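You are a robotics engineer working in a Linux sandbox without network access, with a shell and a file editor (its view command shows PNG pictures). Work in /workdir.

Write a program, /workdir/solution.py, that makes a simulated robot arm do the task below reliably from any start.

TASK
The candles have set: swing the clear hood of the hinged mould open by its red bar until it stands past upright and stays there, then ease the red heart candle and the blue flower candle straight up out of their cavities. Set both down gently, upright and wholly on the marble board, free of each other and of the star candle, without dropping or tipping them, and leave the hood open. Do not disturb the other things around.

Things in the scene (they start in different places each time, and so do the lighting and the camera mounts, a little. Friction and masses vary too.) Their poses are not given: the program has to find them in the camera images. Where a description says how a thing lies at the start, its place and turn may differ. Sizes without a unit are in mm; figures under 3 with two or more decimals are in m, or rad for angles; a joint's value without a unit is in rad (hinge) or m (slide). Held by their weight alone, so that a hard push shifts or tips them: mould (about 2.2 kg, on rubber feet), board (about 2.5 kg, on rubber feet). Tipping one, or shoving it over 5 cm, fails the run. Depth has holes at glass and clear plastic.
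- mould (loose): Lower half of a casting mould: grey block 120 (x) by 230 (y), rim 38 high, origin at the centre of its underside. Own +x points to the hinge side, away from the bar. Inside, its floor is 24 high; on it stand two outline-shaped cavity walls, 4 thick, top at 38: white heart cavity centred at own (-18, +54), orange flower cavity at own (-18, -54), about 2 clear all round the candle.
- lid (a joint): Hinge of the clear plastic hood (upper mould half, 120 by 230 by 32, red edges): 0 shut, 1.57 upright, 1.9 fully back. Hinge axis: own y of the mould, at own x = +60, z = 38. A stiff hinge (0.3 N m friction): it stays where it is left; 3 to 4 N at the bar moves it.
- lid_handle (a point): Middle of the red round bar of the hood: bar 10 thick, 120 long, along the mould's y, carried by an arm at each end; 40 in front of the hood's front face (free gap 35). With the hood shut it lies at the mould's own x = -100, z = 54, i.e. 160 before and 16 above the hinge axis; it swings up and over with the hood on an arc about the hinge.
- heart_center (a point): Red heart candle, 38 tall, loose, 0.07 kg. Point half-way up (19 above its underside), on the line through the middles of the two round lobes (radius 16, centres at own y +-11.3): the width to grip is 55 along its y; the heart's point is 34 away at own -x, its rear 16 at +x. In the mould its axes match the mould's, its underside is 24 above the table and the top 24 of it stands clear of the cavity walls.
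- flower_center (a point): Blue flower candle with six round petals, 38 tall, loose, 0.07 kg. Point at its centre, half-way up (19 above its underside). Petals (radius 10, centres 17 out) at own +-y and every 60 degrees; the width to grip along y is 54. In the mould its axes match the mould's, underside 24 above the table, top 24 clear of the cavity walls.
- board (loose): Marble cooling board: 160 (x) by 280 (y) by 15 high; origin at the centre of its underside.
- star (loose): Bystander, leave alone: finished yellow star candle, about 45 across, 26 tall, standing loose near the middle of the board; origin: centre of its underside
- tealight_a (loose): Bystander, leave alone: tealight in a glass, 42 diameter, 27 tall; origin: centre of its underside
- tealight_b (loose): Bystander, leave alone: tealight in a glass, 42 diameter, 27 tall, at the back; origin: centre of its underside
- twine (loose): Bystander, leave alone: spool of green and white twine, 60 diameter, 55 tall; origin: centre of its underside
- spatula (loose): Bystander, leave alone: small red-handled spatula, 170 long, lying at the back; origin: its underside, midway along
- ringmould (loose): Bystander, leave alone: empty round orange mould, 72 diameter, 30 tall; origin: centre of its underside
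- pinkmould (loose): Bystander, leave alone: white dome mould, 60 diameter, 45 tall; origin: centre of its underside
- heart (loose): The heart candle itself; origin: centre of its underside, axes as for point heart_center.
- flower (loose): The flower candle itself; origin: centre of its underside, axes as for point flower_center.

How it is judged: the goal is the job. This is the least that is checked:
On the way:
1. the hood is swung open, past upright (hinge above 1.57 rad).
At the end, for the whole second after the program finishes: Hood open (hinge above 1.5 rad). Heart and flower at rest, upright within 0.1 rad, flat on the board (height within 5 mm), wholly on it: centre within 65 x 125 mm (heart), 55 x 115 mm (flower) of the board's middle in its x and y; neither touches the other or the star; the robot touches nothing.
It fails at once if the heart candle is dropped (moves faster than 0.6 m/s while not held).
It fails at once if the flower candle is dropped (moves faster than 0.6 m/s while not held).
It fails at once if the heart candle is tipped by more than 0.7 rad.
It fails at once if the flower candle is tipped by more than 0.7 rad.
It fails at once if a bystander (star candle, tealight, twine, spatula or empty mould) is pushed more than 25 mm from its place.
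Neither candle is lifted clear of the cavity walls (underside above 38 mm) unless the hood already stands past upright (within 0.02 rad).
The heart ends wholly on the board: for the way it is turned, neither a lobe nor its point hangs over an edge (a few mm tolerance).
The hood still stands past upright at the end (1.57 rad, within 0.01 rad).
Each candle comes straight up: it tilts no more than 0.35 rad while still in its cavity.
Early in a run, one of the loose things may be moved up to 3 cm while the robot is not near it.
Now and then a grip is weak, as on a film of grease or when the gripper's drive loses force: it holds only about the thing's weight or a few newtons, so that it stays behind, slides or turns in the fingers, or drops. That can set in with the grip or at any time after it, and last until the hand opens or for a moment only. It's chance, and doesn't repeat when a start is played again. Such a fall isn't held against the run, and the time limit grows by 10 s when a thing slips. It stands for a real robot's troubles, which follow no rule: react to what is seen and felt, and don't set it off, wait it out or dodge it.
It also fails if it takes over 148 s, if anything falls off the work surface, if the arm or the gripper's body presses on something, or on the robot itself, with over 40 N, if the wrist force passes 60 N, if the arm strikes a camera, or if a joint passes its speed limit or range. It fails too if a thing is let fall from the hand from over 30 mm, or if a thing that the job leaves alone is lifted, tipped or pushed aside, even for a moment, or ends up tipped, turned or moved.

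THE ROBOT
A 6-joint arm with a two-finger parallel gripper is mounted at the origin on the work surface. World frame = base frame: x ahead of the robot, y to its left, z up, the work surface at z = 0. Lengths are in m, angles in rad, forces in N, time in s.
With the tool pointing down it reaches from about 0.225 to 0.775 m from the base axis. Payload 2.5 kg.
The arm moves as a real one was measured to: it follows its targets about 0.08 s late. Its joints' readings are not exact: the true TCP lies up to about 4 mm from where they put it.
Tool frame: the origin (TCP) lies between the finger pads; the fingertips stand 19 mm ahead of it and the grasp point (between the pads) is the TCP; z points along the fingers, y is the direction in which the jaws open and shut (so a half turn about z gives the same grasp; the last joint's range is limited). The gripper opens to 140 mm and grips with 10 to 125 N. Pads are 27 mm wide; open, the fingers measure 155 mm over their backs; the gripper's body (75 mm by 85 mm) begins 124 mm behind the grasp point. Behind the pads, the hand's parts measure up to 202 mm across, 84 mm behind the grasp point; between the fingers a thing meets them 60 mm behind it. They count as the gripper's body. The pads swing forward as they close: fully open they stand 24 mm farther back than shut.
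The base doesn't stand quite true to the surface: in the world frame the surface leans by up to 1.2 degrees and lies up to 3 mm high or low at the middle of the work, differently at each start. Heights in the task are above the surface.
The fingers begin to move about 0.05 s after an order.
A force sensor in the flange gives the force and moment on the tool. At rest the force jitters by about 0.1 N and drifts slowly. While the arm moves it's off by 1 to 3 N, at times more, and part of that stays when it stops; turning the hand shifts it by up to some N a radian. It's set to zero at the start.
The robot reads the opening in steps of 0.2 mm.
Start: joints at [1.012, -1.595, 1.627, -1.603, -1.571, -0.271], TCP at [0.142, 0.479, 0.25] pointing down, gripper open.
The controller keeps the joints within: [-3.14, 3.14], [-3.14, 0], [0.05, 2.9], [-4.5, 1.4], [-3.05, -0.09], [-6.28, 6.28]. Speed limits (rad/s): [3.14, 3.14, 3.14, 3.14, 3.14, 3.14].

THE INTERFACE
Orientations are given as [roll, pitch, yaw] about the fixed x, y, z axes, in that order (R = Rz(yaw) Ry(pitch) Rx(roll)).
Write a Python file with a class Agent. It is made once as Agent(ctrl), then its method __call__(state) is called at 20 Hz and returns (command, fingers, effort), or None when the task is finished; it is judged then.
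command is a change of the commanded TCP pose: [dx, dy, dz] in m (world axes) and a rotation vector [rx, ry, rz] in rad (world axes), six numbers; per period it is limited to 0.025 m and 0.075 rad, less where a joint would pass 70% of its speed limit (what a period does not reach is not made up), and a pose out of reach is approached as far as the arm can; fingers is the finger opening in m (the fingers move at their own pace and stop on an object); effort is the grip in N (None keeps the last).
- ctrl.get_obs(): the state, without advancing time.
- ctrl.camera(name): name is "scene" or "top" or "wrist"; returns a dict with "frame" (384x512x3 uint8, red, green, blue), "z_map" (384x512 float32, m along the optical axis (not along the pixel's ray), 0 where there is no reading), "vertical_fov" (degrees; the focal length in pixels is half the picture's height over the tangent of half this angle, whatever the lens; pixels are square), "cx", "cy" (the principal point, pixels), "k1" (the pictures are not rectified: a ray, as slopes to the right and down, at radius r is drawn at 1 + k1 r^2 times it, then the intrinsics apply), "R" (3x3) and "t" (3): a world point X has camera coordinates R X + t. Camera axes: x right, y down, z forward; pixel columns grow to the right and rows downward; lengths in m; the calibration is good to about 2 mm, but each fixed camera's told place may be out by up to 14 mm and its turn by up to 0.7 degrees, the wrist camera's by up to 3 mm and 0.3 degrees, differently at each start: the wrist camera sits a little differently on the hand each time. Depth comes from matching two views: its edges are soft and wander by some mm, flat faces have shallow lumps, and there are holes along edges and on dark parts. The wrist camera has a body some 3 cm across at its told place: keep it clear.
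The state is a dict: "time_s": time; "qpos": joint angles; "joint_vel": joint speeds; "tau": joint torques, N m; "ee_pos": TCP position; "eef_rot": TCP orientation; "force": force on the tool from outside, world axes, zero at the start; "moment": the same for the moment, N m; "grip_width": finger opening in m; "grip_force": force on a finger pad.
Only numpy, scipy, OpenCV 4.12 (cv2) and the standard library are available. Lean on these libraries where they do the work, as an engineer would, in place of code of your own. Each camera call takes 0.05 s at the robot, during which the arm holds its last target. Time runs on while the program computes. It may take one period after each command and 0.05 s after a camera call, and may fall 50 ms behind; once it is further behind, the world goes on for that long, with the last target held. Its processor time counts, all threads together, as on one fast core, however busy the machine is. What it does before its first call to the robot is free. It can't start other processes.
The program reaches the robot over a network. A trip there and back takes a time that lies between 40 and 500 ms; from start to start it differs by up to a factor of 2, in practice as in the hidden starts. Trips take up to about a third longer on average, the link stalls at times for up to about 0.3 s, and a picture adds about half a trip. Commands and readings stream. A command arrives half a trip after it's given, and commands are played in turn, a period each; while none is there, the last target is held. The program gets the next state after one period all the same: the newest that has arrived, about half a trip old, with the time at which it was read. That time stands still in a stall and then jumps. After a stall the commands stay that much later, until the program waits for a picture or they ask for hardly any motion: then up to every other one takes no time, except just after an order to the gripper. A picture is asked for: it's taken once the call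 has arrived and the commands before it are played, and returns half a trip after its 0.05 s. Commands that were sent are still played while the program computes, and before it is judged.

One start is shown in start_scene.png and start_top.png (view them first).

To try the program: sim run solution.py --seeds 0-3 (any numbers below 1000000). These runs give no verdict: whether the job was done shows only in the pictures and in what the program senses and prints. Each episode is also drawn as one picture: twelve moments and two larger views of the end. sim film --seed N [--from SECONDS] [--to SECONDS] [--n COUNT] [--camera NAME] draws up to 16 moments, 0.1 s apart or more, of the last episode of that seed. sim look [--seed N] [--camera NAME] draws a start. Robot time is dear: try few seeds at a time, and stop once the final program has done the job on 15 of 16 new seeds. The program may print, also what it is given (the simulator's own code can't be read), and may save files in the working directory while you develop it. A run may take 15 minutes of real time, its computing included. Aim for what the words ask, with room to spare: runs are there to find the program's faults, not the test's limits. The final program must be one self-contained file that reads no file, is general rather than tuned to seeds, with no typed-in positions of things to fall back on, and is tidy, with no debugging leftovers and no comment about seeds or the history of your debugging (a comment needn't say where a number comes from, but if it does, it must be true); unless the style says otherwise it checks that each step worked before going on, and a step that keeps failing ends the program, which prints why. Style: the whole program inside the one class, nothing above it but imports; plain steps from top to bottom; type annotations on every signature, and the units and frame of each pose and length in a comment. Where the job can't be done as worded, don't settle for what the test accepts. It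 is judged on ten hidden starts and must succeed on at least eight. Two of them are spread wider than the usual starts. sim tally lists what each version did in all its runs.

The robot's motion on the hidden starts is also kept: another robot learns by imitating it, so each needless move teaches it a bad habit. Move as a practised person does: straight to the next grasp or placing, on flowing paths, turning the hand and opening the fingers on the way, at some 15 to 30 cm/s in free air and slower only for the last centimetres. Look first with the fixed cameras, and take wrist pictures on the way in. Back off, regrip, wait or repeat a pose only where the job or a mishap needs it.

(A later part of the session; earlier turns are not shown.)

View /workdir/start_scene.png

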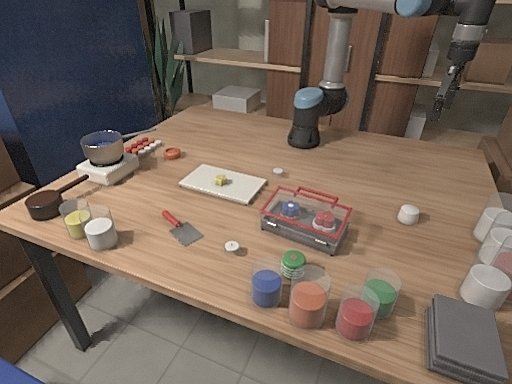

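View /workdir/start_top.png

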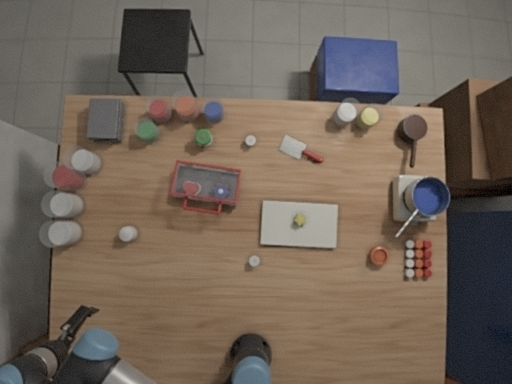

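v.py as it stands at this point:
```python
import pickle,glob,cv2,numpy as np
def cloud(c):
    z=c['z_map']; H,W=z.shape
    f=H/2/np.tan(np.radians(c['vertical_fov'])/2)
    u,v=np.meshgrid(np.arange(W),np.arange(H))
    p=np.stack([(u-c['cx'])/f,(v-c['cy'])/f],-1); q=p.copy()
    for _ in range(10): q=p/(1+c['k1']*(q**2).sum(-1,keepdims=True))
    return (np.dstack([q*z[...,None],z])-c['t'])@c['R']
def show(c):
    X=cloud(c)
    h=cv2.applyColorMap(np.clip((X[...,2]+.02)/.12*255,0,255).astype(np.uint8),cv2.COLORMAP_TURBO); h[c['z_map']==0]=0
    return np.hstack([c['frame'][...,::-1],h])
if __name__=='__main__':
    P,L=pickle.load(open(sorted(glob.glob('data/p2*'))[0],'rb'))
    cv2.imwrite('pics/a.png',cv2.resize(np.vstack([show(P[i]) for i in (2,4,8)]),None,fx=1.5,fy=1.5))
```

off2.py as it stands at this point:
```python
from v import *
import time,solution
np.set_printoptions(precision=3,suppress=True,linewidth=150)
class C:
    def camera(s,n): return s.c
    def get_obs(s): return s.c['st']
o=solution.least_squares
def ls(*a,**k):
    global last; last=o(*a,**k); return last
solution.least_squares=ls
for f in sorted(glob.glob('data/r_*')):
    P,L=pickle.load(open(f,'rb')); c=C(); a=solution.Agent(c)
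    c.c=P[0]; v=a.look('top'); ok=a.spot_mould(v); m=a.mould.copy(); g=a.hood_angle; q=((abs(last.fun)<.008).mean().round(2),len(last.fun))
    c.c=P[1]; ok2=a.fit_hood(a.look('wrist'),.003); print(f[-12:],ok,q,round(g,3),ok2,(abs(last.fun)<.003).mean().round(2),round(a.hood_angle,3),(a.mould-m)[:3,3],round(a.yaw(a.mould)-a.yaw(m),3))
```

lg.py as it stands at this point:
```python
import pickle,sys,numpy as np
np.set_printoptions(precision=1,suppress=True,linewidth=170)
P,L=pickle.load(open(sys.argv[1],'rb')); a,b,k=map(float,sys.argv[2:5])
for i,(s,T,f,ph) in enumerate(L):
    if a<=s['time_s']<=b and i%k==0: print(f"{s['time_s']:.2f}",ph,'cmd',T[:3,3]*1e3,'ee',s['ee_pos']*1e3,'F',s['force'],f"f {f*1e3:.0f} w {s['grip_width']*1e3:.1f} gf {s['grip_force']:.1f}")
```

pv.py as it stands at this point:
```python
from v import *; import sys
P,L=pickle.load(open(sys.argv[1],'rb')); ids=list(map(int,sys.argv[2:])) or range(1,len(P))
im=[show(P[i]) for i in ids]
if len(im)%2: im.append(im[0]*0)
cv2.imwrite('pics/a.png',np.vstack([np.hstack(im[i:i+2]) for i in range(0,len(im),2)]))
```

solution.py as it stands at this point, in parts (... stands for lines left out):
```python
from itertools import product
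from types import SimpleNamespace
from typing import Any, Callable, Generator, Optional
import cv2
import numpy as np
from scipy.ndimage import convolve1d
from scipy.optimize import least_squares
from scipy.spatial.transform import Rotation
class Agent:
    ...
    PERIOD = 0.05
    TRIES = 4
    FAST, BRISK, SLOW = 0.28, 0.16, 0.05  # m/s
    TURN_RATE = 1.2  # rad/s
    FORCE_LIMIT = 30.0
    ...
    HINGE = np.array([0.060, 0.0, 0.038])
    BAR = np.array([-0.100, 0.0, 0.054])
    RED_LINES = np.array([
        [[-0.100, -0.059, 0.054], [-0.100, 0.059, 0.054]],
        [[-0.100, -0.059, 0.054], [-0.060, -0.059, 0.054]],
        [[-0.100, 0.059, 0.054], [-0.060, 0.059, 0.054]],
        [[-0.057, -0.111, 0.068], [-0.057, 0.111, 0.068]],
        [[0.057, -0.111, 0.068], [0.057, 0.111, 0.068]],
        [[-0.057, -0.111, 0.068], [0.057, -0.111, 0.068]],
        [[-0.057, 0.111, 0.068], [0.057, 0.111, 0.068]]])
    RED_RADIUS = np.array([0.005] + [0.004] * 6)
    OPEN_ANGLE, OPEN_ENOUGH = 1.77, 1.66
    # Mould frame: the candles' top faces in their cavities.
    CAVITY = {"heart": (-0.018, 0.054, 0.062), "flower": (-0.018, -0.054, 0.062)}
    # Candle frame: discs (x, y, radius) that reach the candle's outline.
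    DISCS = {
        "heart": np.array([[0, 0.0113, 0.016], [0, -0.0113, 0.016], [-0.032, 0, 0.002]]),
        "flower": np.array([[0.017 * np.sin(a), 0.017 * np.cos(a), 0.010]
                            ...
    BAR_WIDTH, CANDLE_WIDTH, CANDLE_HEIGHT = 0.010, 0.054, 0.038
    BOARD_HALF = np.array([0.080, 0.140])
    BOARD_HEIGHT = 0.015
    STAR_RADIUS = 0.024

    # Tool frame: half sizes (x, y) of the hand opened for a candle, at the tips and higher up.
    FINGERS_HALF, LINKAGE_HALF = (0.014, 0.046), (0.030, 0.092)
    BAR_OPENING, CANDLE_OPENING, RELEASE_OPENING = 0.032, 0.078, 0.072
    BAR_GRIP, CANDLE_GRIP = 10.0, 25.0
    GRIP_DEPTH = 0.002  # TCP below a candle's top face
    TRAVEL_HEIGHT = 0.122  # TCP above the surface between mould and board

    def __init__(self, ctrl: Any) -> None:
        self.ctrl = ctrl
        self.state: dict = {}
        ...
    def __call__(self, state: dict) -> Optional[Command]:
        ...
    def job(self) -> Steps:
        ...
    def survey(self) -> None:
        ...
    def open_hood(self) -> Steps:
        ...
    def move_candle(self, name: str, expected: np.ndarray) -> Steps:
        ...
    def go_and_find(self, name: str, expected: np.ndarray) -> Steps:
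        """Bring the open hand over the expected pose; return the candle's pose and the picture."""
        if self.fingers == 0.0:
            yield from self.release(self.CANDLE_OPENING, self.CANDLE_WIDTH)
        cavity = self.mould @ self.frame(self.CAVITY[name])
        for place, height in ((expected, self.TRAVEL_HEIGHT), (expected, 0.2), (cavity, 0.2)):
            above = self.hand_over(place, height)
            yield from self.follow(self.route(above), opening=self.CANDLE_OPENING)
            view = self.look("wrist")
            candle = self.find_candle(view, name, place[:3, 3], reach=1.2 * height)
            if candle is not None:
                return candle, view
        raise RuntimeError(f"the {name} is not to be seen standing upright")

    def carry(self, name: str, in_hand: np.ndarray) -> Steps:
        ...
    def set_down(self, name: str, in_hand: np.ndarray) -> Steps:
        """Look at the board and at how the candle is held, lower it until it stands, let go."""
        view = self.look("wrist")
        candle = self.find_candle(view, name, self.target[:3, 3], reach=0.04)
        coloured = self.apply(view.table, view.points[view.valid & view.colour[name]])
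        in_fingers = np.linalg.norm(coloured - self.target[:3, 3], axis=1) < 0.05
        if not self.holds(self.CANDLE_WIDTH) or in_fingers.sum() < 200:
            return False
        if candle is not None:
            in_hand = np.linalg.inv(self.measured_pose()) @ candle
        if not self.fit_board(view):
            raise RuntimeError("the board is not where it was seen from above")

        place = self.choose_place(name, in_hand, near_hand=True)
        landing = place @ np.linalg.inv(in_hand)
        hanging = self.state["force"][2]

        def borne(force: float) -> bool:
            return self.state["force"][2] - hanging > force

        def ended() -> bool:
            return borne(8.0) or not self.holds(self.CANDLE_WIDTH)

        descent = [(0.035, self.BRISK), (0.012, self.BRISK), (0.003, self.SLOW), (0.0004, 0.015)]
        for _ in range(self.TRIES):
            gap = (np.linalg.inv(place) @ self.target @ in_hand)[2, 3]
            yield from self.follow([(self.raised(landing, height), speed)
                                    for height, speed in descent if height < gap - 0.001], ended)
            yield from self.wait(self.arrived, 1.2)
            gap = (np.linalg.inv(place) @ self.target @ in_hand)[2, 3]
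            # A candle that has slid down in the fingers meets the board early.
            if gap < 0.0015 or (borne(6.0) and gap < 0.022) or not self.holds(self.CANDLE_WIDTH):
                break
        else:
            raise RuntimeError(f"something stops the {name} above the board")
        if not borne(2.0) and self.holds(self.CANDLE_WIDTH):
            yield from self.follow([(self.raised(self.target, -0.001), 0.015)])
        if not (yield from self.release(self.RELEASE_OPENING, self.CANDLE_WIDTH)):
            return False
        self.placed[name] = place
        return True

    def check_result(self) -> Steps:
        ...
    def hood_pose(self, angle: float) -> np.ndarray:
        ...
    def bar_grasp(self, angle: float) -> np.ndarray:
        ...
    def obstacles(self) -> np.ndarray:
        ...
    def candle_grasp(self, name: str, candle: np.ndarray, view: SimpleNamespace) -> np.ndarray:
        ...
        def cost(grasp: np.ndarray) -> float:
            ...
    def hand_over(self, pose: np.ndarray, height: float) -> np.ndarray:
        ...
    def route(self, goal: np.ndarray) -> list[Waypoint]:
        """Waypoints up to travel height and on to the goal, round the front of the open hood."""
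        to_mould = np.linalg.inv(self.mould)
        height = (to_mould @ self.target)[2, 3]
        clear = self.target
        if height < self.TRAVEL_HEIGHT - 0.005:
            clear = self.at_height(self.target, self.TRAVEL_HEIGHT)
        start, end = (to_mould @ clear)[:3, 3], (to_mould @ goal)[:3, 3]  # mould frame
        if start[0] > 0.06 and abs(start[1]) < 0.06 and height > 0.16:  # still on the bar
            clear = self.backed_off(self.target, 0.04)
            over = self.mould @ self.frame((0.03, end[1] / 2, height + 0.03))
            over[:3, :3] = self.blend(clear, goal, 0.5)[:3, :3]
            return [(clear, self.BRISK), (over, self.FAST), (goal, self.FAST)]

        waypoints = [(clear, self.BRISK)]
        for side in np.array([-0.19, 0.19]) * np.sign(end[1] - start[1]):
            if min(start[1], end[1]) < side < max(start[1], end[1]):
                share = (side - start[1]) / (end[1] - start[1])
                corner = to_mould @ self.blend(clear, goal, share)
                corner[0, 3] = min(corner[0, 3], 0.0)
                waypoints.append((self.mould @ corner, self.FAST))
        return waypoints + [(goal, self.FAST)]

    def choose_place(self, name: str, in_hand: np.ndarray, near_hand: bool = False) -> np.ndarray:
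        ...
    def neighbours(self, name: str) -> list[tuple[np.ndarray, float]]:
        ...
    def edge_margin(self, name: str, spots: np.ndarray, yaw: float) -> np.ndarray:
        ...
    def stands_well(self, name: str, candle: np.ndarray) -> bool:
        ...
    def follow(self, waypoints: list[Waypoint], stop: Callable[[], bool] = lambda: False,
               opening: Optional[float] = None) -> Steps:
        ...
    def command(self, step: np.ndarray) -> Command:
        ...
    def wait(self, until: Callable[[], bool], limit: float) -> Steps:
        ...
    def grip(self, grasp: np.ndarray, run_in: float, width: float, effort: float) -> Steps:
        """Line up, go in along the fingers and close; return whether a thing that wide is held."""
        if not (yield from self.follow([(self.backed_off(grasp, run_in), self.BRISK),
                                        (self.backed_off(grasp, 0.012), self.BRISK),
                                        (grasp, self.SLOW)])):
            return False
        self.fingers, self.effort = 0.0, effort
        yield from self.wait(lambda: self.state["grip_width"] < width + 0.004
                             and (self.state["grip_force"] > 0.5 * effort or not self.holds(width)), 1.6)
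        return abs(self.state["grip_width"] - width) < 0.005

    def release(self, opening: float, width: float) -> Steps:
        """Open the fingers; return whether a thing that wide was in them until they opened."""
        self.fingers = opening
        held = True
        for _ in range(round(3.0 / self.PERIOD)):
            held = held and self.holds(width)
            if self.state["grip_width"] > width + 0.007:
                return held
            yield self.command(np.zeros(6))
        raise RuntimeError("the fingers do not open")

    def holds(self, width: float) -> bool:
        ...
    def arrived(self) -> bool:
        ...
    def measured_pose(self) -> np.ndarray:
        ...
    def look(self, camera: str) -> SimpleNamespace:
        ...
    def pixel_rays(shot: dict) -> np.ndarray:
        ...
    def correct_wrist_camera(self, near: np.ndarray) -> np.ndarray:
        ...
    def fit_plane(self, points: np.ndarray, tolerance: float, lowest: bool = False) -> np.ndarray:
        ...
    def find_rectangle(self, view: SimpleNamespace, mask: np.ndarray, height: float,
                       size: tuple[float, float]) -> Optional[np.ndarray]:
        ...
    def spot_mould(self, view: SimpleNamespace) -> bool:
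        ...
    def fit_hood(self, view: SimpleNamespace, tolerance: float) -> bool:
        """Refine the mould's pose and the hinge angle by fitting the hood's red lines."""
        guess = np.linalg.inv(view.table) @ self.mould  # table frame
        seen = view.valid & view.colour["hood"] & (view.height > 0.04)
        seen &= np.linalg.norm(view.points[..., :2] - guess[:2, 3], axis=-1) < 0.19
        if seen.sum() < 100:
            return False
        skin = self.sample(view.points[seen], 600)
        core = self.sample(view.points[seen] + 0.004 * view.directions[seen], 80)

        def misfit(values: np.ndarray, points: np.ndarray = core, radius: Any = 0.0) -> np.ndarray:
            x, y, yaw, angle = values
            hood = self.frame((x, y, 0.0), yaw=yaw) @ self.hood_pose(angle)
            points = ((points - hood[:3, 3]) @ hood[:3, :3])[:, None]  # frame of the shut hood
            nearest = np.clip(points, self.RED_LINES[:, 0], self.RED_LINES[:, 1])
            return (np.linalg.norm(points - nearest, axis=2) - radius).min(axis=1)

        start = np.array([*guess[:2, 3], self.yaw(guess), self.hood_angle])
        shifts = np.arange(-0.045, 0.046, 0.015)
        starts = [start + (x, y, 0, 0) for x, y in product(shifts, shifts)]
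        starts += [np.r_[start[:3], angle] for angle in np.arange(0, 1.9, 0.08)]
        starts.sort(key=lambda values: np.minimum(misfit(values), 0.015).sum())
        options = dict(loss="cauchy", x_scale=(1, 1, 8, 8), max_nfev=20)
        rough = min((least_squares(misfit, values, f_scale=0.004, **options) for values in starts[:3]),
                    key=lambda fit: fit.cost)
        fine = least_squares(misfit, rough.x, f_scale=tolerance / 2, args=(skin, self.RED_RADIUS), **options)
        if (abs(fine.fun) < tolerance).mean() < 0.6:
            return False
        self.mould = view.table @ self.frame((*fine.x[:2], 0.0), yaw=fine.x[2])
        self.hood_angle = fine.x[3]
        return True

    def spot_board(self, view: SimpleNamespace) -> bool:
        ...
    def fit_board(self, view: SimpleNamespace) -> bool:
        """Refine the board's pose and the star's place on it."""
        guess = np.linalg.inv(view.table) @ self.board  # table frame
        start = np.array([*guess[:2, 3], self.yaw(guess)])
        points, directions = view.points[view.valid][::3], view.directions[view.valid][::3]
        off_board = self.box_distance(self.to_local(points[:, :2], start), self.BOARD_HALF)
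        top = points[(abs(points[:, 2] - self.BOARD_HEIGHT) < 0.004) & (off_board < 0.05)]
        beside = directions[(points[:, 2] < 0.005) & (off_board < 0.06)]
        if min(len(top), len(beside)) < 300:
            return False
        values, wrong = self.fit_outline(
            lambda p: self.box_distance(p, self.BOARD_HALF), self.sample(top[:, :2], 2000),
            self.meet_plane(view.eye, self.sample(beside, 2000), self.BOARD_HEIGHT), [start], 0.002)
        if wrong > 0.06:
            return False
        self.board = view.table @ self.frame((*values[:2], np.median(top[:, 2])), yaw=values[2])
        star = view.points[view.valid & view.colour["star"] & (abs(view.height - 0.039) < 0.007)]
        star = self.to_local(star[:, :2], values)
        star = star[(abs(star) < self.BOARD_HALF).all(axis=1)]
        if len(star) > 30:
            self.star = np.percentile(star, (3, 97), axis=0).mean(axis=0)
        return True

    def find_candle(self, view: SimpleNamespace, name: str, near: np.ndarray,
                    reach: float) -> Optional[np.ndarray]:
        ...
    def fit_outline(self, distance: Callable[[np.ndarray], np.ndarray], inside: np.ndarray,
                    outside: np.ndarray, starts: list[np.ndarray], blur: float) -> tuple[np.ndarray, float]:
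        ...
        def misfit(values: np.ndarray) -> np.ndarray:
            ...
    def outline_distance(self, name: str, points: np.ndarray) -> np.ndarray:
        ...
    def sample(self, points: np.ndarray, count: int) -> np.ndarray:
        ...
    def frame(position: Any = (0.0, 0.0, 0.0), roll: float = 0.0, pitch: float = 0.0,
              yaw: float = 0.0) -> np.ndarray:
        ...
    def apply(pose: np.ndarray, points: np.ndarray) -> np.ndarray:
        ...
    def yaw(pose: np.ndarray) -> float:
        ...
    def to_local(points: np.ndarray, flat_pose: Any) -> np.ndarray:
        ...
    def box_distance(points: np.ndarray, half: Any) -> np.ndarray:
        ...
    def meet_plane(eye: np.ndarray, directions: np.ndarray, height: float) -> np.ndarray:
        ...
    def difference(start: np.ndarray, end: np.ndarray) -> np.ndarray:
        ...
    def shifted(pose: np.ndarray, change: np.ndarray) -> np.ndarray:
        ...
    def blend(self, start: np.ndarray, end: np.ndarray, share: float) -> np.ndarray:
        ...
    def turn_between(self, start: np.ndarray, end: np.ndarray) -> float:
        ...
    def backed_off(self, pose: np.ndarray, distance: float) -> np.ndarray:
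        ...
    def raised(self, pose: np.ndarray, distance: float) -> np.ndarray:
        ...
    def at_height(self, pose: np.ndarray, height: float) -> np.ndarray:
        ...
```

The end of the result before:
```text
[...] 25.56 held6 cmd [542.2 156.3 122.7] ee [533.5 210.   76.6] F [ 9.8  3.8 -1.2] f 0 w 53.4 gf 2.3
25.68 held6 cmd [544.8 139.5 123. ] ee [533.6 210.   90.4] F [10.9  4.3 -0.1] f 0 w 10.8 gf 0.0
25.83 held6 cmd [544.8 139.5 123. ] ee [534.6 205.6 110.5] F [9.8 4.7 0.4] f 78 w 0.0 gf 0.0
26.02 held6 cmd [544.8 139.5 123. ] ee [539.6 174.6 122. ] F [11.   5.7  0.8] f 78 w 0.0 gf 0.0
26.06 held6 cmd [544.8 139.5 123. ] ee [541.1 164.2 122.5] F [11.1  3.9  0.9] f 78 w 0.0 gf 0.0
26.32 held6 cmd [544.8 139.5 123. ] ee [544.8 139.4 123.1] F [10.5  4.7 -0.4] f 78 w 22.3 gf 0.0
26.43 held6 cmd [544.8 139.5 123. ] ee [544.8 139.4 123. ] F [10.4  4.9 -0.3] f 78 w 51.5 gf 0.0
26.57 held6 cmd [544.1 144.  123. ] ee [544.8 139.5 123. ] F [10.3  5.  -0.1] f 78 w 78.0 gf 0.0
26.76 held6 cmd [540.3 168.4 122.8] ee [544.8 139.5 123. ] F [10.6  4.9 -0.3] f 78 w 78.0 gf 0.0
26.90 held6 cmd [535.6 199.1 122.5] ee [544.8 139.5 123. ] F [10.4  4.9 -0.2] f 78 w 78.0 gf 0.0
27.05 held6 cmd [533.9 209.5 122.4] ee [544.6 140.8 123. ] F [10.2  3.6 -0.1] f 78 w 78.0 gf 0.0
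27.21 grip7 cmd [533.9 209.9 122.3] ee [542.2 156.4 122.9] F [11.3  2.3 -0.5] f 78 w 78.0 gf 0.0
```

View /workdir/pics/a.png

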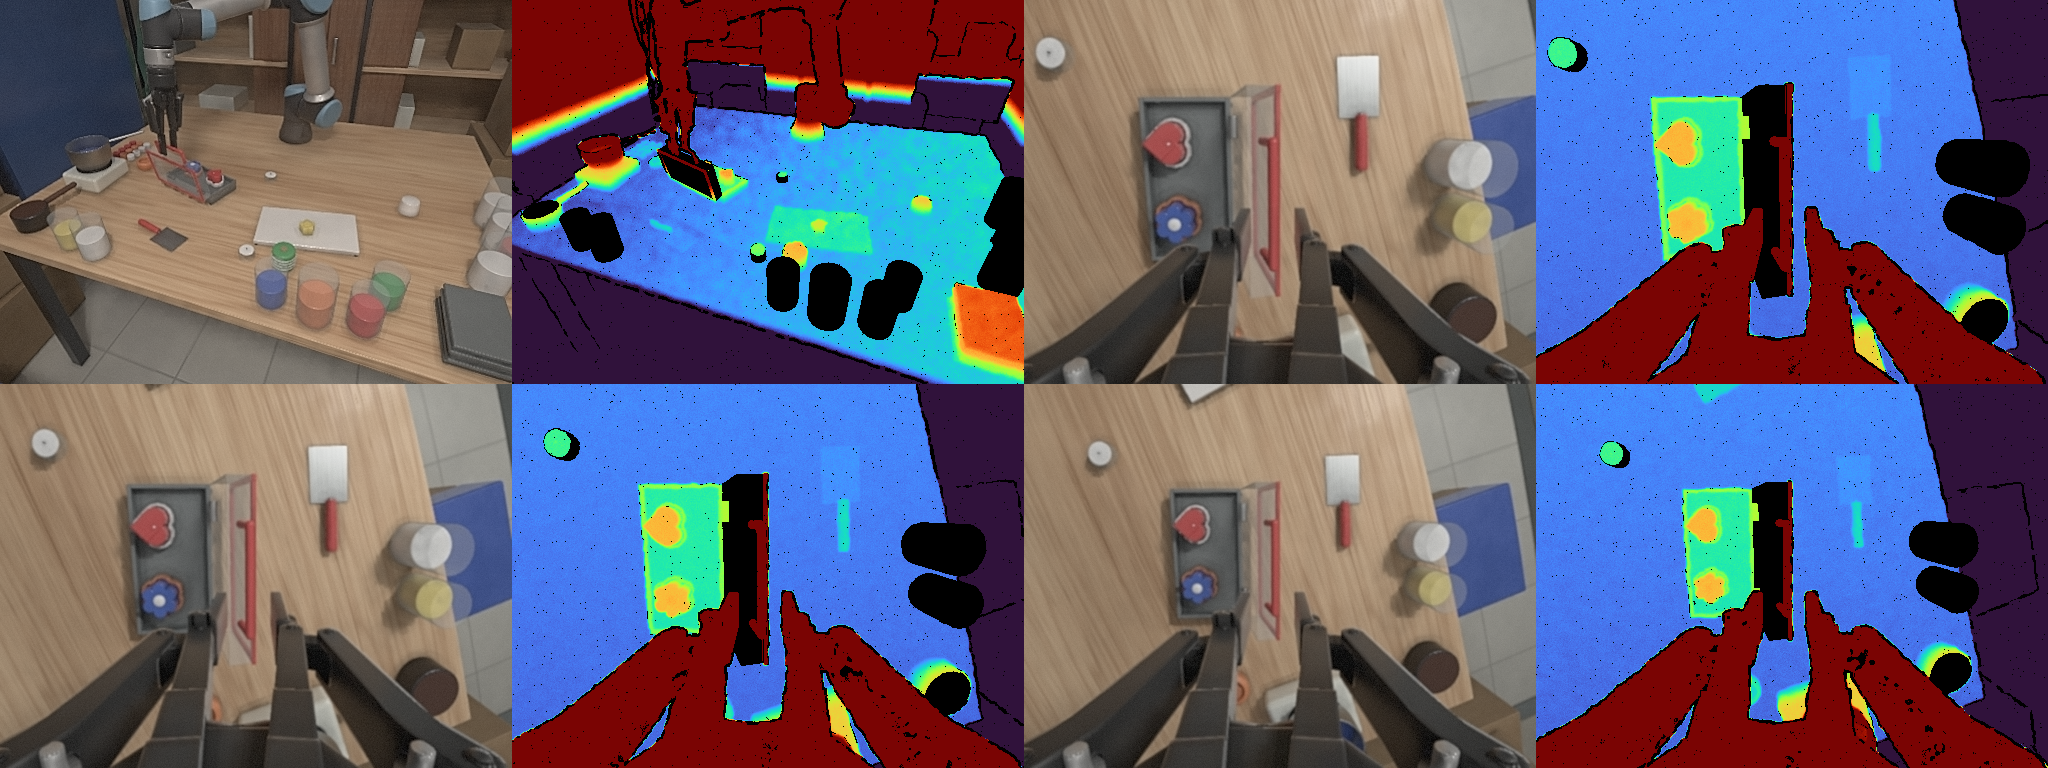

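```bash
cd /workdir; python3 - <<'E'
exec(open('ed.py').read())
between("            hood = self.frame((x, y, 0.0), yaw=yaw) @ self.hood_pose(angle)","        start = np.array([*guess[:2, 3], self.yaw(guess), self.hood_angle])",'''            points = np.column_stack([self.to_local(points[:, :2], (x, y, yaw)), points[:, 2]])  # mould frame
            shut = self.apply(self.hood_pose(-angle), points)[:, None]
            nearest = np.clip(shut, self.RED_LINES[:, 0], self.RED_LINES[:, 1])
            off_hood = (np.linalg.norm(shut - nearest, axis=2) - radius).min(axis=1)
            heart = points - self.CAVITY["heart"]  # the other red thing, in sight as the hood rises
            off_heart = np.hypot(self.outline_distance("heart", heart[:, :2]).clip(0), heart[:, 2].clip(0))
            return np.minimum(off_hood, off_heart + 0.001)

''')
rep("OPEN_ANGLE, OPEN_ENOUGH = 1.77, 1.66","OPEN_ANGLE, OPEN_ENOUGH = 1.80, 1.65")
save()
E
cat > off2.py <<'E'
from v import *
import time,solution,sys
np.set_printoptions(precision=3,suppress=True,linewidth=150)
class C:
    def camera(s,n): return s.c
    def get_obs(s): return s.c['st']
o=solution.least_squares
def ls(*a,**k):
    global last; last=o(*a,**k); return last
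solution.least_squares=ls
for f in sorted(glob.glob('data/r_*')):
    P,L=pickle.load(open(f,'rb')); c=C(); a=solution.Agent(c)
    c.c=P[0]; v=a.look('top'); ok=a.spot_mould(v); out=f"{f[-12:]} top {ok} {(abs(last.fun)<.008).mean():.2f} {a.hood_angle:.3f}"
    for p in P[1:]:
        if p['name']=='scene' or p['fingers']==.032:
            c.c=p; m=a.mould.copy(); a.hood_angle=p['ang'] if p is not P[1] else a.hood_angle; tol=.008 if p['name']=='scene' else .003
            t=time.time(); ok=a.fit_hood(a.look(p['name']),tol); out+=f" | {p['name']} {ok} {(abs(last.fun)<tol).mean():.2f} n{len(last.fun)} {a.hood_angle:.3f} {((a.mould-m)[:2,3]*1e3).round()}"
            if p['name']=='scene': a.mould=m
    print(out,round(time.time()-t,2))
E
python3 off2.py
cat > weak.py <<'E'
import pickle,glob,sys,numpy as np
for f in sys.argv[1:] or sorted(glob.glob('data/r_*')):
    P,L=pickle.load(open(f,'rb')); firm=False; o=[]
    for s,T,fi,ph in L:
        if s['grip_force']>8: 
            if o and not firm and o[-1][1]==ph: o.append((f"firm {s['time_s']:.2f}",''))
            firm=True
        elif fi>0: firm=False
        elif firm: firm=False; o.append((f"weak {s['time_s']:.2f} gf {s['grip_force']:.1f} w {s['grip_width']:.4f} z {s['ee_pos'][2]:.3f}",ph))
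    if o: print(f,o)
E
python3 weak.py; python3 lg.py data/r_21516328.pkl 26.7 29.2 3
```

```text
21485206.pkl top True 0.87 0.010 | wrist True 0.89 n600 0.037 [-13.  -8.] 0.09
21500857.pkl top True 0.80 0.242 | wrist True 0.96 n600 0.253 [-5. 11.] 0.09
21501305.pkl top True 0.81 0.109 | wrist True 0.99 n600 0.131 [-15.  -7.] 0.08
21501410.pkl top True 0.81 0.022 | wrist True 0.97 n600 0.076 [  3. -20.] 0.09
21514712.pkl top True 0.86 0.013 | wrist True 0.97 n600 0.045 [-6.  5.] | scene True 0.84 n522 1.743 [-4.  6.] | wrist True 0.97 n600 1.759 [ 0. -2.] | wrist True 0.99 n600 1.758 [ 0. -0.] | wrist True 0.98 n600 1.760 [-1. -1.] | wrist True 0.98 n600 1.757 [ 0. -1.] 0.07
21516292.pkl top True 0.81 0.226 | wrist True 0.93 n600 0.246 [ 6. -6.] | scene True 0.95 n376 1.739 [-5.  2.] 0.09
21516328.pkl top True 0.86 0.032 | wrist True 0.96 n600 0.075 [-1.  3.] | scene True 0.89 n508 1.727 [11. -9.] 0.09
21516541.pkl top True 0.85 -0.006 | wrist True 0.96 n600 0.037 [-1.  1.] | scene True 0.92 n567 1.716 [15.  0.] 0.1
21518607.pkl top True 0.83 0.000 | wrist True 0.83 n600 0.044 [-5.  0.] | scene True 0.93 n369 1.711 [16.  7.] 0.09
21519423.pkl top True 0.79 0.183 | wrist True 0.98 n600 0.201 [-18.  -5.] | scene True 0.82 n396 1.735 [-0.  3.] 0.08
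data/r_21485206.pkl [('weak 25.98 gf 7.6 w 0.0534 z 0.066', 'held5'), ('firm 26.12', '')]
data/r_21516328.pkl [('weak 28.86 gf 6.1 w 0.0536 z 0.116', 'held6')]
data/r_21518607.pkl [('weak 24.86 gf 5.7 w 0.0536 z 0.061', 'held6')]
26.77 held6 cmd [ 601.5 -277.6   53.1] ee [ 601.6 -277.7   53.2] F [-1.4 -5.2  1.6] f 0 w 52.2 gf 24.9
26.86 held6 cmd [ 601.5 -277.7   54.8] ee [ 601.6 -277.7   53.2] F [-1.  -5.5  1.7] f 0 w 52.2 gf 25.0
27.08 held6 cmd [ 601.6 -277.7   60.6] ee [ 601.6 -277.7   53.2] F [-1.3 -5.4  1.9] f 0 w 52.2 gf 25.0
27.18 held6 cmd [ 601.7 -277.9   71.1] ee [ 601.6 -277.7   53.2] F [-1.4 -5.4  2.2] f 0 w 52.2 gf 25.0
27.32 held6 cmd [ 601.7 -277.8   89.8] ee [ 601.7 -277.7   53.2] F [-1.4 -5.3  1.9] f 0 w 52.2 gf 25.0
27.45 held6 cmd [ 600.1 -267.3  107.4] ee [ 601.5 -277.7   53.3] F [-1.2 -5.  -0.6] f 0 w 52.2 gf 24.9
27.64 held6 cmd [ 594.8 -234.8  113.2] ee [ 601.5 -277.6   57.1] F [-1.6 -5.3 -0.7] f 0 w 52.2 gf 24.9
27.72 held6 cmd [ 588.  -193.6  114.2] ee [ 601.5 -277.7   60.4] F [-1.7 -5.7 -1.4] f 0 w 52.2 gf 24.9
27.83 held6 cmd [ 581.2 -152.2  115. ] ee [ 601.7 -277.9   66.3] F [-1.5 -5.8 -0.1] f 0 w 52.2 gf 24.9
28.06 held6 cmd [ 574.4 -110.7  115.8] ee [ 601.5 -277.9   77.1] F [-2.3 -5.4 -0.6] f 0 w 52.2 gf 25.0
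28.28 held6 cmd [567.6 -69.3 116.7] ee [ 600.3 -269.2  105.2] F [-1.2 -6.7 -0.8] f 0 w 52.2 gf 25.0
28.43 held6 cmd [560.8 -27.9 117.5] ee [ 596.  -242.   112.6] F [ 0.7 -7.5 -0.4] f 0 w 52.2 gf 25.0
28.57 held6 cmd [554.   13.3 118.3] ee [ 589.4 -201.4  114. ] F [-2.3 -5.1 -0.8] f 0 w 52.2 gf 25.0
28.67 held6 cmd [548.8  45.  118.9] ee [ 585.2 -176.   114.5] F [-2.6 -5.8 -1.2] f 0 w 52.2 gf 25.0
28.82 held6 cmd [547.2  54.8 119.1] ee [ 578.4 -134.6  115.3] F [-2.8 -5.8  0.5] f 0 w 52.2 gf 25.0
28.96 set6 cmd [547.2  55.1 119. ] ee [572.  -95.4 116.1] F [-1.7 -6.1 -0.8] f 0 w 51.8 gf 29.8
```

```bash
cd /workdir; python3 - <<'E'
exec(open('ed.py').read())
rep("BAR_GRIP, CANDLE_GRIP = 10.0, 25.0","BAR_GRIP, CANDLE_GRIP = 10.0, 16.0")
between("        self.fingers, self.effort = 0.0, effort","    def release",'''        opening = self.fingers
        for _ in range(self.TRIES):
            self.fingers, self.effort = 0.0, effort
            yield from self.wait(lambda: self.state["grip_width"] < width + 0.003, 1.6)
            firm = yield from self.wait(lambda: self.state["grip_force"] > 0.5 * effort, 0.4)
            if abs(self.state["grip_width"] - width) > 0.005:
                return False
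            if firm:
                return True
            print("The grip feels weak; closing anew.")
            yield from self.release(opening, width)
        return False

''')
rep("return whether a thing that wide is held.","return whether a thing that wide is held firmly.")
save()
E
cat > inj.txt <<'E'

_Log=Agent
class Agent(_Log):
    def __init__(s,c):
        _Log.__init__(s,c); s.n={}; s.k=None; s.done=set()
    def __call__(s,st):
        r=_Log.__call__(s,st)
        if r is None: return r
        if s.k is None: s.k=int(abs(s.mould[0,3])*1e6)%1000/1000
        if s.ph.startswith('held'):
            n=s.n[s.ph]=s.n.get(s.ph,0)+1; i=list(s.n).index(s.ph)
            a,d,w={0:(int(5+8*s.k),9,.018),2:(int(18+22*s.k),5,.060),4:(int(38-20*s.k),5,.060)}.get(i,(0,0,0))
            if a<=n<a+d and r[1]==0:
                if n==a: s.P('INJECT',i,a)
                return r[0],w,r[2]
        return r
E
cat solution.py wrap.txt inj.txt > inject.py; sim run inject.py --seeds 10-12
```

```text
seed 10: ran (42.44 s, 0.79 s of it while the program computed)
  peaks (forces smoothed over 0.04 s; joint_speed as a share of its limit): {'wrist_N': 15.6, 'joint_speed': 0.36}
  printed:
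    0.5 hood True [ 0.557  0.238 -0.002] -0.06 0.209 shift 0.0
    0.5 board True [ 0.526 -0.265  0.005] 0.17 d [1. 0. 0.] star [15. -7.]
    3.3 hood True [0.555 0.23  0.002] -0.06 0.218 shift -2.5
    5.5 INJECT 0 10
    8.4 hood True [0.566 0.245 0.003] -0.06 1.737 shift -2.5
    11.6 heart mould [-16.1  55.9  63.1] yaw 0.0 tilt 0.004
    17.4 heart hand [ 0.6  0.7 -1.4] yaw 3.14 tilt 0.004
    17.4 board True [ 0.527 -0.269  0.014] 0.17 d [3. 4. 5.] star [13. -7.]
    20.4 placed [ -5. -95.]
    24.0 flower mould [-16.  -51.6  62.2] yaw 1.06 tilt 0.003
    27.4 INJECT 2 32
    29.0 flower None
    The flower slipped; looking for it.
    31.1 flower mould [ -24.  -293.1   35.6] yaw 0.98 tilt 0.003
    31.1 board True [ 0.527 -0.268  0.015] 0.17 d [-0.  1.  1.] star [-0. -4.]
    35.9 flower hand [-0.3  0.6 -2.3] yaw 2.12 tilt 0.003
    35.9 board True [ 0.527 -0.269  0.015] 0.17 d [ 0. -1.  0.] star [10. -5.]
    38.8 placed [ 0. 90.]
    40.8 board True [ 0.526 -0.269  0.015] 0.17 d [-0.  0.  0.] star [ 5. -8.]
    40.8 heart board [ -4.7 -95.8  38. ] yaw -0.25 tilt 0.003
    40.8 flower board [-0.3 88.2 38.1] yaw 0.8 tilt 0.003
    Done: the hood is open and both candles stand on the board.
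    /workdir/data/r_21534296.pkl
    {'': 2, 'grip2': 3, 'held2': 15, 'grip4': 5, 'held4': 6, 'set4': 6, 'free': 6, 'grip6': 5, 'held6': 5, 'grip8': 5, 'held8': 9, 'set8': 5}
seed 11: ran (43.51 s, 0.78 s of it while the program computed)
  peaks (forces smoothed over 0.04 s; joint_speed as a share of its limit): {'wrist_N': 17.12, 'joint_speed': 0.34}
  printed:
    0.6 hood True [ 0.457  0.146 -0.006] -0.41 0.019 shift 0.0
    0.6 board True [ 0.426 -0.285  0.013] 2.95 d [-0. -3. -0.] star [-0. -7.]
    3.2 hood True [ 0.47   0.14  -0.004] -0.41 0.057 shift 0.6
    5.7 INJECT 0 9
    8.8 hood True [ 0.473  0.131 -0.005] -0.42 1.743 shift 0.6
    12.0 heart mould [-8.4 57.7 61.8] yaw 0.01 tilt 0.007
    17.9 heart hand [2.  0.4 3.1] yaw -3.12 tilt 0.014
    17.9 board True [ 0.439 -0.285  0.013] 2.95 d [ 0.  6. -2.] star [ 0. -5.]
    21.0 placed [ 0. 95.]
    24.4 flower mould [ -8.4 -49.4  60.8] yaw 1.06 tilt 0.008
    27.9 INJECT 2 31
    29.5 flower None
    The flower slipped; looking for it.
    31.7 flower mould [  39.8 -251.1   35. ] yaw 1.3 tilt 0.012
    31.7 board True [ 0.438 -0.287  0.013] 2.95 d [-1. -2. -0.] star [ 5. -9.]
    36.5 flower hand [ 1.  -0.1 -1.2] yaw 2.1 tilt 0.012
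    36.5 board True [ 0.438 -0.287  0.013] 2.95 d [-0. -0.  0.] star [  2. -10.]
    39.7 placed [-15. -95.]
    41.9 board True [ 0.438 -0.286  0.013] 2.95 d [-0.  1.  0.] star [ -0. -10.]
    41.9 heart board [-2.  93.2 38. ] yaw 2.89 tilt 0.012
    41.9 flower board [-16.4 -94.1  38. ] yaw -2.3 tilt 0.012
    Done: the hood is open and both candles stand on the board.
    /workdir/data/r_21534260.pkl
    {'': 3, 'grip2': 3, 'held2': 21, 'grip4': 4, 'held4': 8, 'set4': 5, 'free': 5, 'grip6': 4, 'held6': 5, 'grip8': 4, 'held8': 7, 'set8': 7}
seed 12: ran (34.84 s, 0.53 s of it while the program computed)
  peaks (forces smoothed over 0.04 s; joint_speed as a share of its limit): {'wrist_N': 17.43, 'joint_speed': 0.41}
  printed:
    0.5 hood True [ 0.525 -0.124 -0.004] 0.02 0.227 shift 0.0
    0.5 board True [0.526 0.215 0.011] 2.94 d [-0.  1.  1.] star [-25.   4.]
    4.2 hood True [ 0.52  -0.133 -0.   ] 0.03 0.246 shift -0.8
    6.6 INJECT 0 10
    9.4 hood True [ 0.528 -0.127 -0.007] -0.02 1.748 shift -0.8
    12.3 heart mould [-16.   51.1  65.1] yaw 0.03 tilt 0.008
    17.2 heart hand [ 0.7 -1.1 -1.9] yaw -3.11 tilt 0.012
    17.2 board True [0.522 0.201 0.016] 2.95 d [ 1. -4.  1.] star [-25.   3.]
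    19.4 placed [ -0. -90.]
    22.8 flower mould [-15.8 -57.2  65.1] yaw -0.01 tilt 0.006
    25.9 INJECT 2 32
    27.4 flower None
    The flower slipped; looking for it.
    29.6 flower None
    31.0 flower None
    33.3 flower None
    Stopped: the flower is not to be seen standing upright
    /workdir/data/r_21533168.pkl
    {'': 3, 'grip2': 2, 'held2': 18, 'grip4': 4, 'held4': 4, 'set4': 4, 'free': 4, 'grip6': 3, 'held6': 4}
seed 10 drawn, picture: /workdir/pics/film_17_10.png
seed 11 drawn, picture: /workdir/pics/film_17_11.png
seed 12 drawn, picture: /workdir/pics/film_17_12.png
3 run
```

```bash
cd /workdir; python3 pv.py data/r_21533168.pkl 6 7 8 9; python3 weak.py data/r_21534260.pkl;  python3 lg.py data/r_21534260.pkl 5.3 8 3; python3 lg.py data/r_21534260.pkl 13.7 15.2 3
```

View /workdir/pics/a.png

```text
data/r_21534260.pkl [('weak 6.35 gf 0.0 w 0.0131 z 0.065', 'held2'), ('firm 6.83', ''), ('weak 14.72 gf 6.2 w 0.0541 z 0.062', 'held4'), ('firm 14.79', '')]
5.35 held2 cmd [379.3 180.2  55.4] ee [378.8 180.4  54.3] F [-3.2  1.4  1. ] f 0 w 9.2 gf 13.3
5.50 held2 cmd [380.  180.   59.8] ee [378.9 180.4  54.3] F [-4.8  1.7 -0.1] f 0 w 9.2 gf 13.2
5.72 held2 cmd [381.7 179.4  68.8] ee [378.9 180.4  54.3] F [-4.6  1.5 -0.2] f 0 w 9.2 gf 13.2
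5.78 held2 cmd [385.7 177.8  83.9] ee [378.9 180.4  54.3] F [-4.8  1.7  0.3] f 0 w 9.2 gf 13.2
6.03 held2 cmd [393.2 174.7 104.3] ee [378.8 180.4  54.4] F [-3.1  1.8 -2.9] f 0 w 9.2 gf 13.0
6.18 held2 cmd [403.9 170.3 125. ] ee [379.2 180.3  57.2] F [-3.2  2.5 -3.2] f 0 w 9.2 gf 13.0
6.35 held2 cmd [417.2 164.6 144. ] ee [380.6 179.7  65.3] F [-1.7 -0.6 -0.8] f 0 w 13.1 gf 0.0
6.50 held2 cmd [433.  157.9 160.7] ee [383.8 178.5  78.4] F [-6.3  2.7 -3.2] f 0 w 17.9 gf 2.1
6.64 held2 cmd [450.7 150.3 174.7] ee [389.2 176.3  96. ] F [-11.2   4.3   0.2] f 0 w 17.9 gf 4.4
6.77 held2 cmd [470.2 141.9 185.5] ee [397.2 173.1 113.6] F [-11.2   3.8   1.5] f 0 w 17.9 gf 4.5
6.83 held2 cmd [491.1 132.8 192.7] ee [401.2 171.7 121.5] F [-7.1  8.4 -7.4] f 0 w 9.0 gf 12.7
6.96 held2 cmd [512.7 123.4 196.4] ee [413.1 166.5 139. ] F [-12.    3.6   5. ] f 0 w 9.0 gf 14.5
7.22 held2 cmd [534.6 113.8 196.6] ee [441.8 154.4 168.5] F [-10.9   3.3   5.9] f 0 w 9.0 gf 14.3
7.38 held2 cmd [555.3 104.7 193.5] ee [460.2 146.5 180.7] F [-4.3  1.   6. ] f 0 w 9.0 gf 14.4
7.54 held2 cmd [567.7  99.2 190.5] ee [476.5 139.4 188.4] F [-8.2  1.9  7.8] f 0 w 9.0 gf 14.7
7.67 held2 cmd [569.8  98.3 189.9] ee [493.7 132.  193.8] F [-7.7  2.9 10.4] f 0 w 9.0 gf 15.0
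7.78 held2 cmd [569.8  98.3 189.9] ee [507.6 125.9 196.6] F [-5.   0.2 11.5] f 32 w 9.0 gf 15.1
13.72 grip4 cmd [484.4 197.2  55. ] ee [484.4 197.2  55. ] F [2.3 1.  0.2] f 0 w 70.2 gf 0.0
13.88 held4 cmd [484.4 197.2  55.3] ee [484.5 197.2  55.2] F [2.1 1.3 2.2] f 0 w 53.6 gf 15.8
14.02 held4 cmd [484.4 197.3  58.3] ee [484.5 197.2  55.2] F [2.1 1.1 2.7] f 0 w 53.6 gf 15.8
14.15 held4 cmd [484.3 197.4  65.4] ee [484.5 197.2  55.2] F [1.9 1.1 2.5] f 0 w 53.6 gf 15.8
14.33 held4 cmd [484.2 197.6  78.5] ee [484.5 197.2  55.2] F [1.9 1.  2.4] f 0 w 53.6 gf 15.8
14.45 held4 cmd [483.5 196.7  99.1] ee [484.5 197.2  55.2] F [2.4 1.3 0.2] f 0 w 53.6 gf 16.0
14.62 held4 cmd [477.4 182.3 114.2] ee [484.2 197.3  57.7] F [ 2.9  1.6 -0.5] f 0 w 53.6 gf 16.1
14.79 held4 cmd [463.9 148.4 117.7] ee [484.2 197.3  65.3] F [ 2.7  1.7 -0.3] f 0 w 52.9 gf 21.0
14.94 held4 cmd [448.4 109.4 118.2] ee [484.3 197.5  77. ] F [3.2 1.4 0.4] f 0 w 52.9 gf 21.0
15.07 held4 cmd [432.8  70.4 118.7] ee [483.7 197.4  90.2] F [ 2.4  2.3 -0.6] f 0 w 52.9 gf 21.0
15.11 held4 cmd [417.3  31.4 119.1] ee [483.5 196.8  96.1] F [ 3.2  1.9 -0.2] f 0 w 52.9 gf 21.0
```

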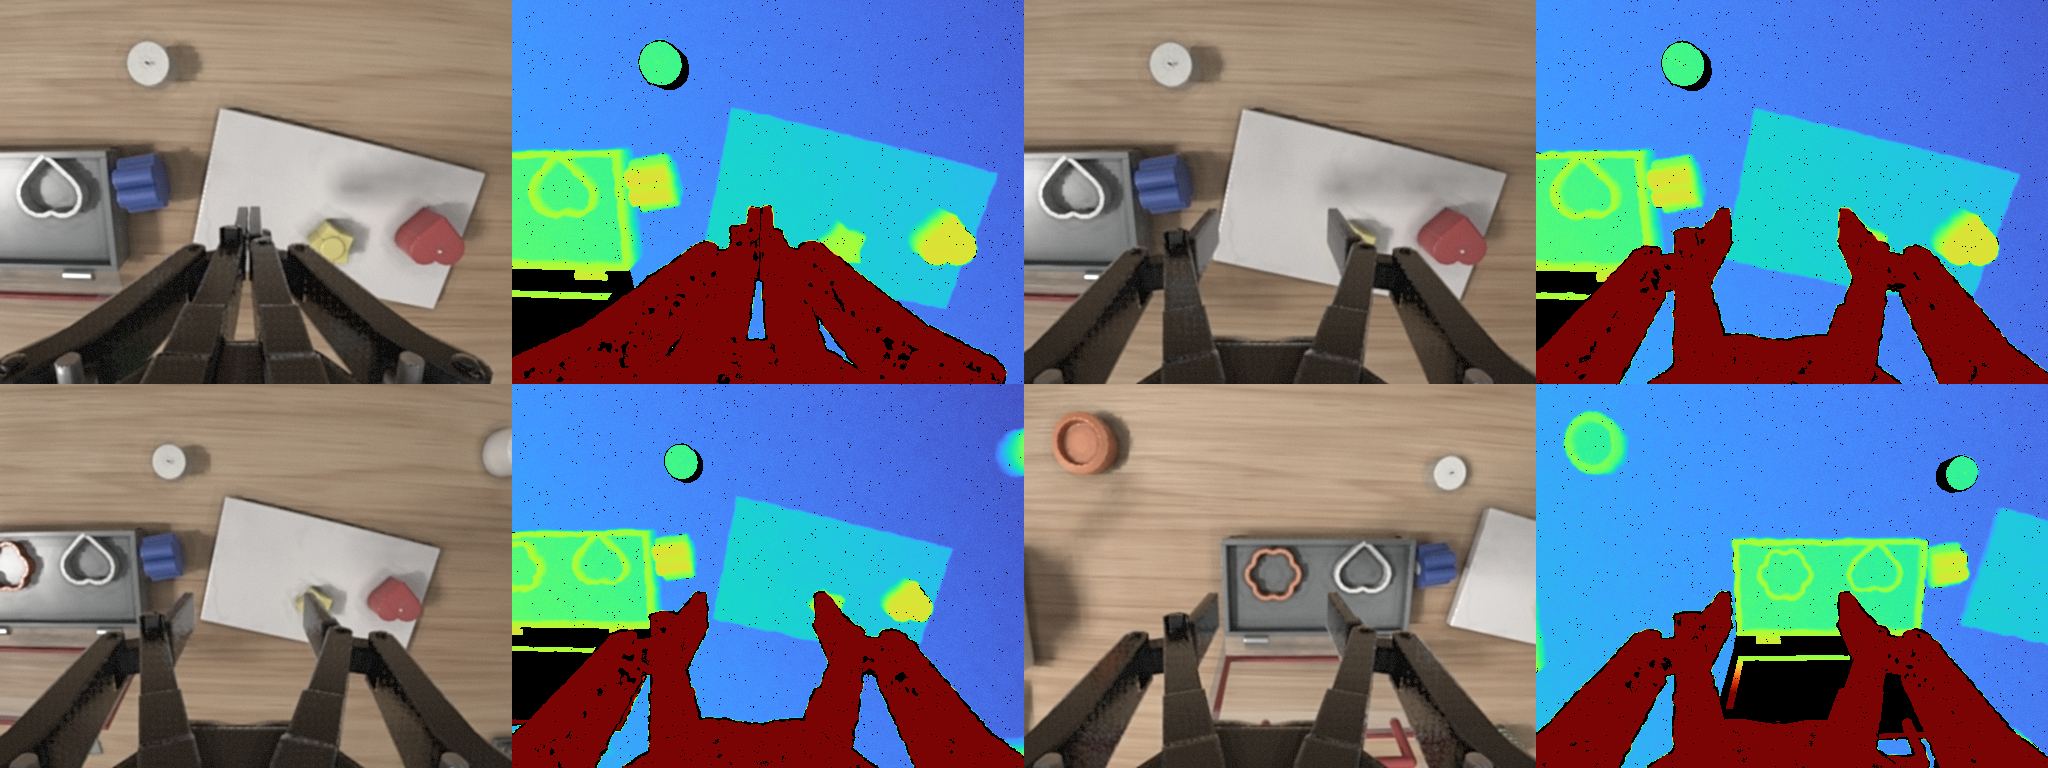

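```bash
cd /workdir; python3 - <<'E'
exec(open('ed.py').read())
rep('''            self.star = np.percentile(star, (3, 97), axis=0).mean(axis=0)
''','''            low, high = np.percentile(star, (2, 98), axis=0)
            self.star = np.clip(self.star, high - 0.02, low + 0.02)  # the fingers may hide a part
''')
between("        for side in np.array([-0.19, 0.19])","        return waypoints + [(goal",'''        for side in np.array([-1, 1]) * np.sign(end[1] - start[1]):
            if (start[1] - 0.115 * side) * (end[1] - 0.115 * side) < 0:  # passes an end of the hood
                share = np.clip((0.19 * side - start[1]) / (end[1] - start[1]), 0, 1)
                corner = to_mould @ self.blend(clear, goal, share)
                corner[0, 3] = min(corner[0, 3], 0.0)
                waypoints.append((self.mould @ corner, self.FAST))
''')
between('''        view = self.look("wrist")
        candle = self.find_candle(view, name, self.target[:3, 3], reach=0.04)''',"        place = self.choose_place(name, in_hand, near_hand=True)",'''        for _ in range(self.TRIES):
            view = self.look("wrist")
            coloured = self.apply(view.table, view.points[view.valid & view.colour[name]])
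            in_fingers = np.linalg.norm(coloured - self.target[:3, 3], axis=1) < 0.05
            if not self.holds(self.CANDLE_WIDTH) or in_fingers.sum() < 200:
                return False
            if self.fit_board(view):
                break
            print("The board was not recognised; looking from higher up.")
            yield from self.follow([(self.raised(self.target, 0.04), self.BRISK)])
        else:
            raise RuntimeError("the board is not where it was seen from above")
        candle = self.find_candle(view, name, self.target[:3, 3], reach=0.04)
        if candle is not None:
            in_hand = np.linalg.inv(self.measured_pose()) @ candle

''')
save()
E
cat > off3.py <<'E'
from v import *
import time,solution,sys
np.set_printoptions(precision=1,suppress=True,linewidth=150)
class C:
    def camera(s,n): return s.c
    def get_obs(s): return s.c['st']
rng=np.random.default_rng(0)
for f in sorted(glob.glob('data/r_*')):
    P,L=pickle.load(open(f,'rb')); c=C(); a=solution.Agent(c)
    q=np.array([l[0]['qpos'] for l in L]); r=max(np.hypot(*l[0]['ee_pos'][:2]) for l in L)
    c.c=P[0]; a.survey(); th=a.hood_angle; c.c=P[1]; v=a.look('wrist'); a.fit_hood(v,.003); m=a.mould.copy(); eh=[];eb=[]
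    def pert():
        t=rng.uniform(0,7); return a.frame((.05*np.cos(t),.05*np.sin(t),0),yaw=rng.uniform(-.2,.2))
    for k in range(8):
        a.mould=m@pert(); a.hood_angle=th; ok=a.fit_hood(v,.003); eh.append(np.linalg.norm((a.mould-m)[:3,3])*1e3 if ok else -1)
    B=[p for p in P if p['fingers']==0 and p['name']=='wrist']
    if B:
        c.c=B[0]; a.fingers=0; v=a.look('wrist'); a.board=B[0]['board']; a.fit_board(v); b=a.board.copy()
        for k in range(8):
            a.board=b@pert(); ok=a.fit_board(v); eb.append(np.linalg.norm((a.board-b)[:3,3])*1e3 if ok else -1)
    print(f[-12:],np.array(eh),np.array(eb),'r %.2f q3 %.2f %.2f q5 %.2f %.2f'%(r,q[:,2].min(),q[:,2].max(),q[:,4].min(),q[:,4].max()))
E
python3 off3.py
```

```text
21485206.pkl [0.  0.1 0.1 0.  0.  0.1 0.4 0. ] [0.2 0.3 0.3 1.8 1.2 0.3 1.3 1.5] r 0.68 q3 1.41 2.12 q5 -1.67 -1.56
21500857.pkl [0.1 0.  0.  0.  0.  0.  0.  0. ] [0.3 0.3 0.4 0.3 0.2 0.2 0.4 0.3] r 0.67 q3 1.42 2.45 q5 -1.66 -1.08
21501305.pkl [0.  0.  0.  0.  0.  0.  0.  0.1] [1.2 1.  0.6 1.1 0.4 0.5 0.  0.3] r 0.72 q3 1.38 2.32 q5 -1.77 -1.53
21501410.pkl [0.1 0.1 0.3 0.  0.  0.3 0.3 0. ] [0.4 1.  1.5 0.4 1.3 1.7 1.3 0.3] r 0.75 q3 1.29 2.36 q5 -1.64 -1.13
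21514712.pkl [0.3 0.2 0.3 0.2 0.3 0.3 0.2 0.3] [] r 0.65 q3 1.08 2.54 q5 -1.69 -1.25
21516292.pkl [0.  0.3 0.  0.3 0.2 0.  0.3 0.2] [0.7 0.7 0.3 0.5 0.1 0.3 1.4 1. ] r 0.73 q3 1.32 2.13 q5 -1.86 -1.57
21516328.pkl [0.  0.1 0.3 0.  0.  0.  0.  0. ] [0.5 0.3 0.2 0.2 0.2 0.3 0.3 0.3] r 0.76 q3 1.32 2.38 q5 -1.65 -1.15
21516541.pkl [0.1 0.1 0.1 0.1 0.1 0.2 0.2 0.1] [0.6 2.3 0.5 0.2 1.8 0.4 0.3 1.6] r 0.76 q3 1.09 2.20 q5 -1.79 -1.55
21518607.pkl [0.3 0.1 0.2 0.  0.2 0.1 0.2 0.1] [0.5 0.1 0.2 0.3 2.1 2.1 7.2 0.4] r 0.71 q3 1.27 2.40 q5 -1.74 -1.55
21519423.pkl [0.  0.2 0.2 0.1 0.  0.2 0.2 0. ] [0.6 1.4 0.6 1.9 1.1 0.2 0.4 1.3] r 0.72 q3 1.32 2.26 q5 -1.63 -1.15
21533168.pkl [0.  0.  0.1 0.1 0.1 0.  0.1 0.1] [0.2 0.  0.6 0.2 0.4 0.2 0.4 0.2] r 0.64 q3 1.43 2.41 q5 -1.65 -1.26
21534260.pkl [0.3 0.  0.1 0.  0.  0.  0.  0.2] [0.9 1.1 1.1 0.8 1.1 1.2 1.9 1. ] r 0.58 q3 1.61 2.39 q5 -1.78 -1.57
21534296.pkl [0.1 0.  0.  0.  0.1 0.  0.1 0.1] [0.9 0.6 0.3 0.6 0.1 0.2 0.1 1.2] r 0.71 q3 1.33 2.28 q5 -1.75 -1.55
```

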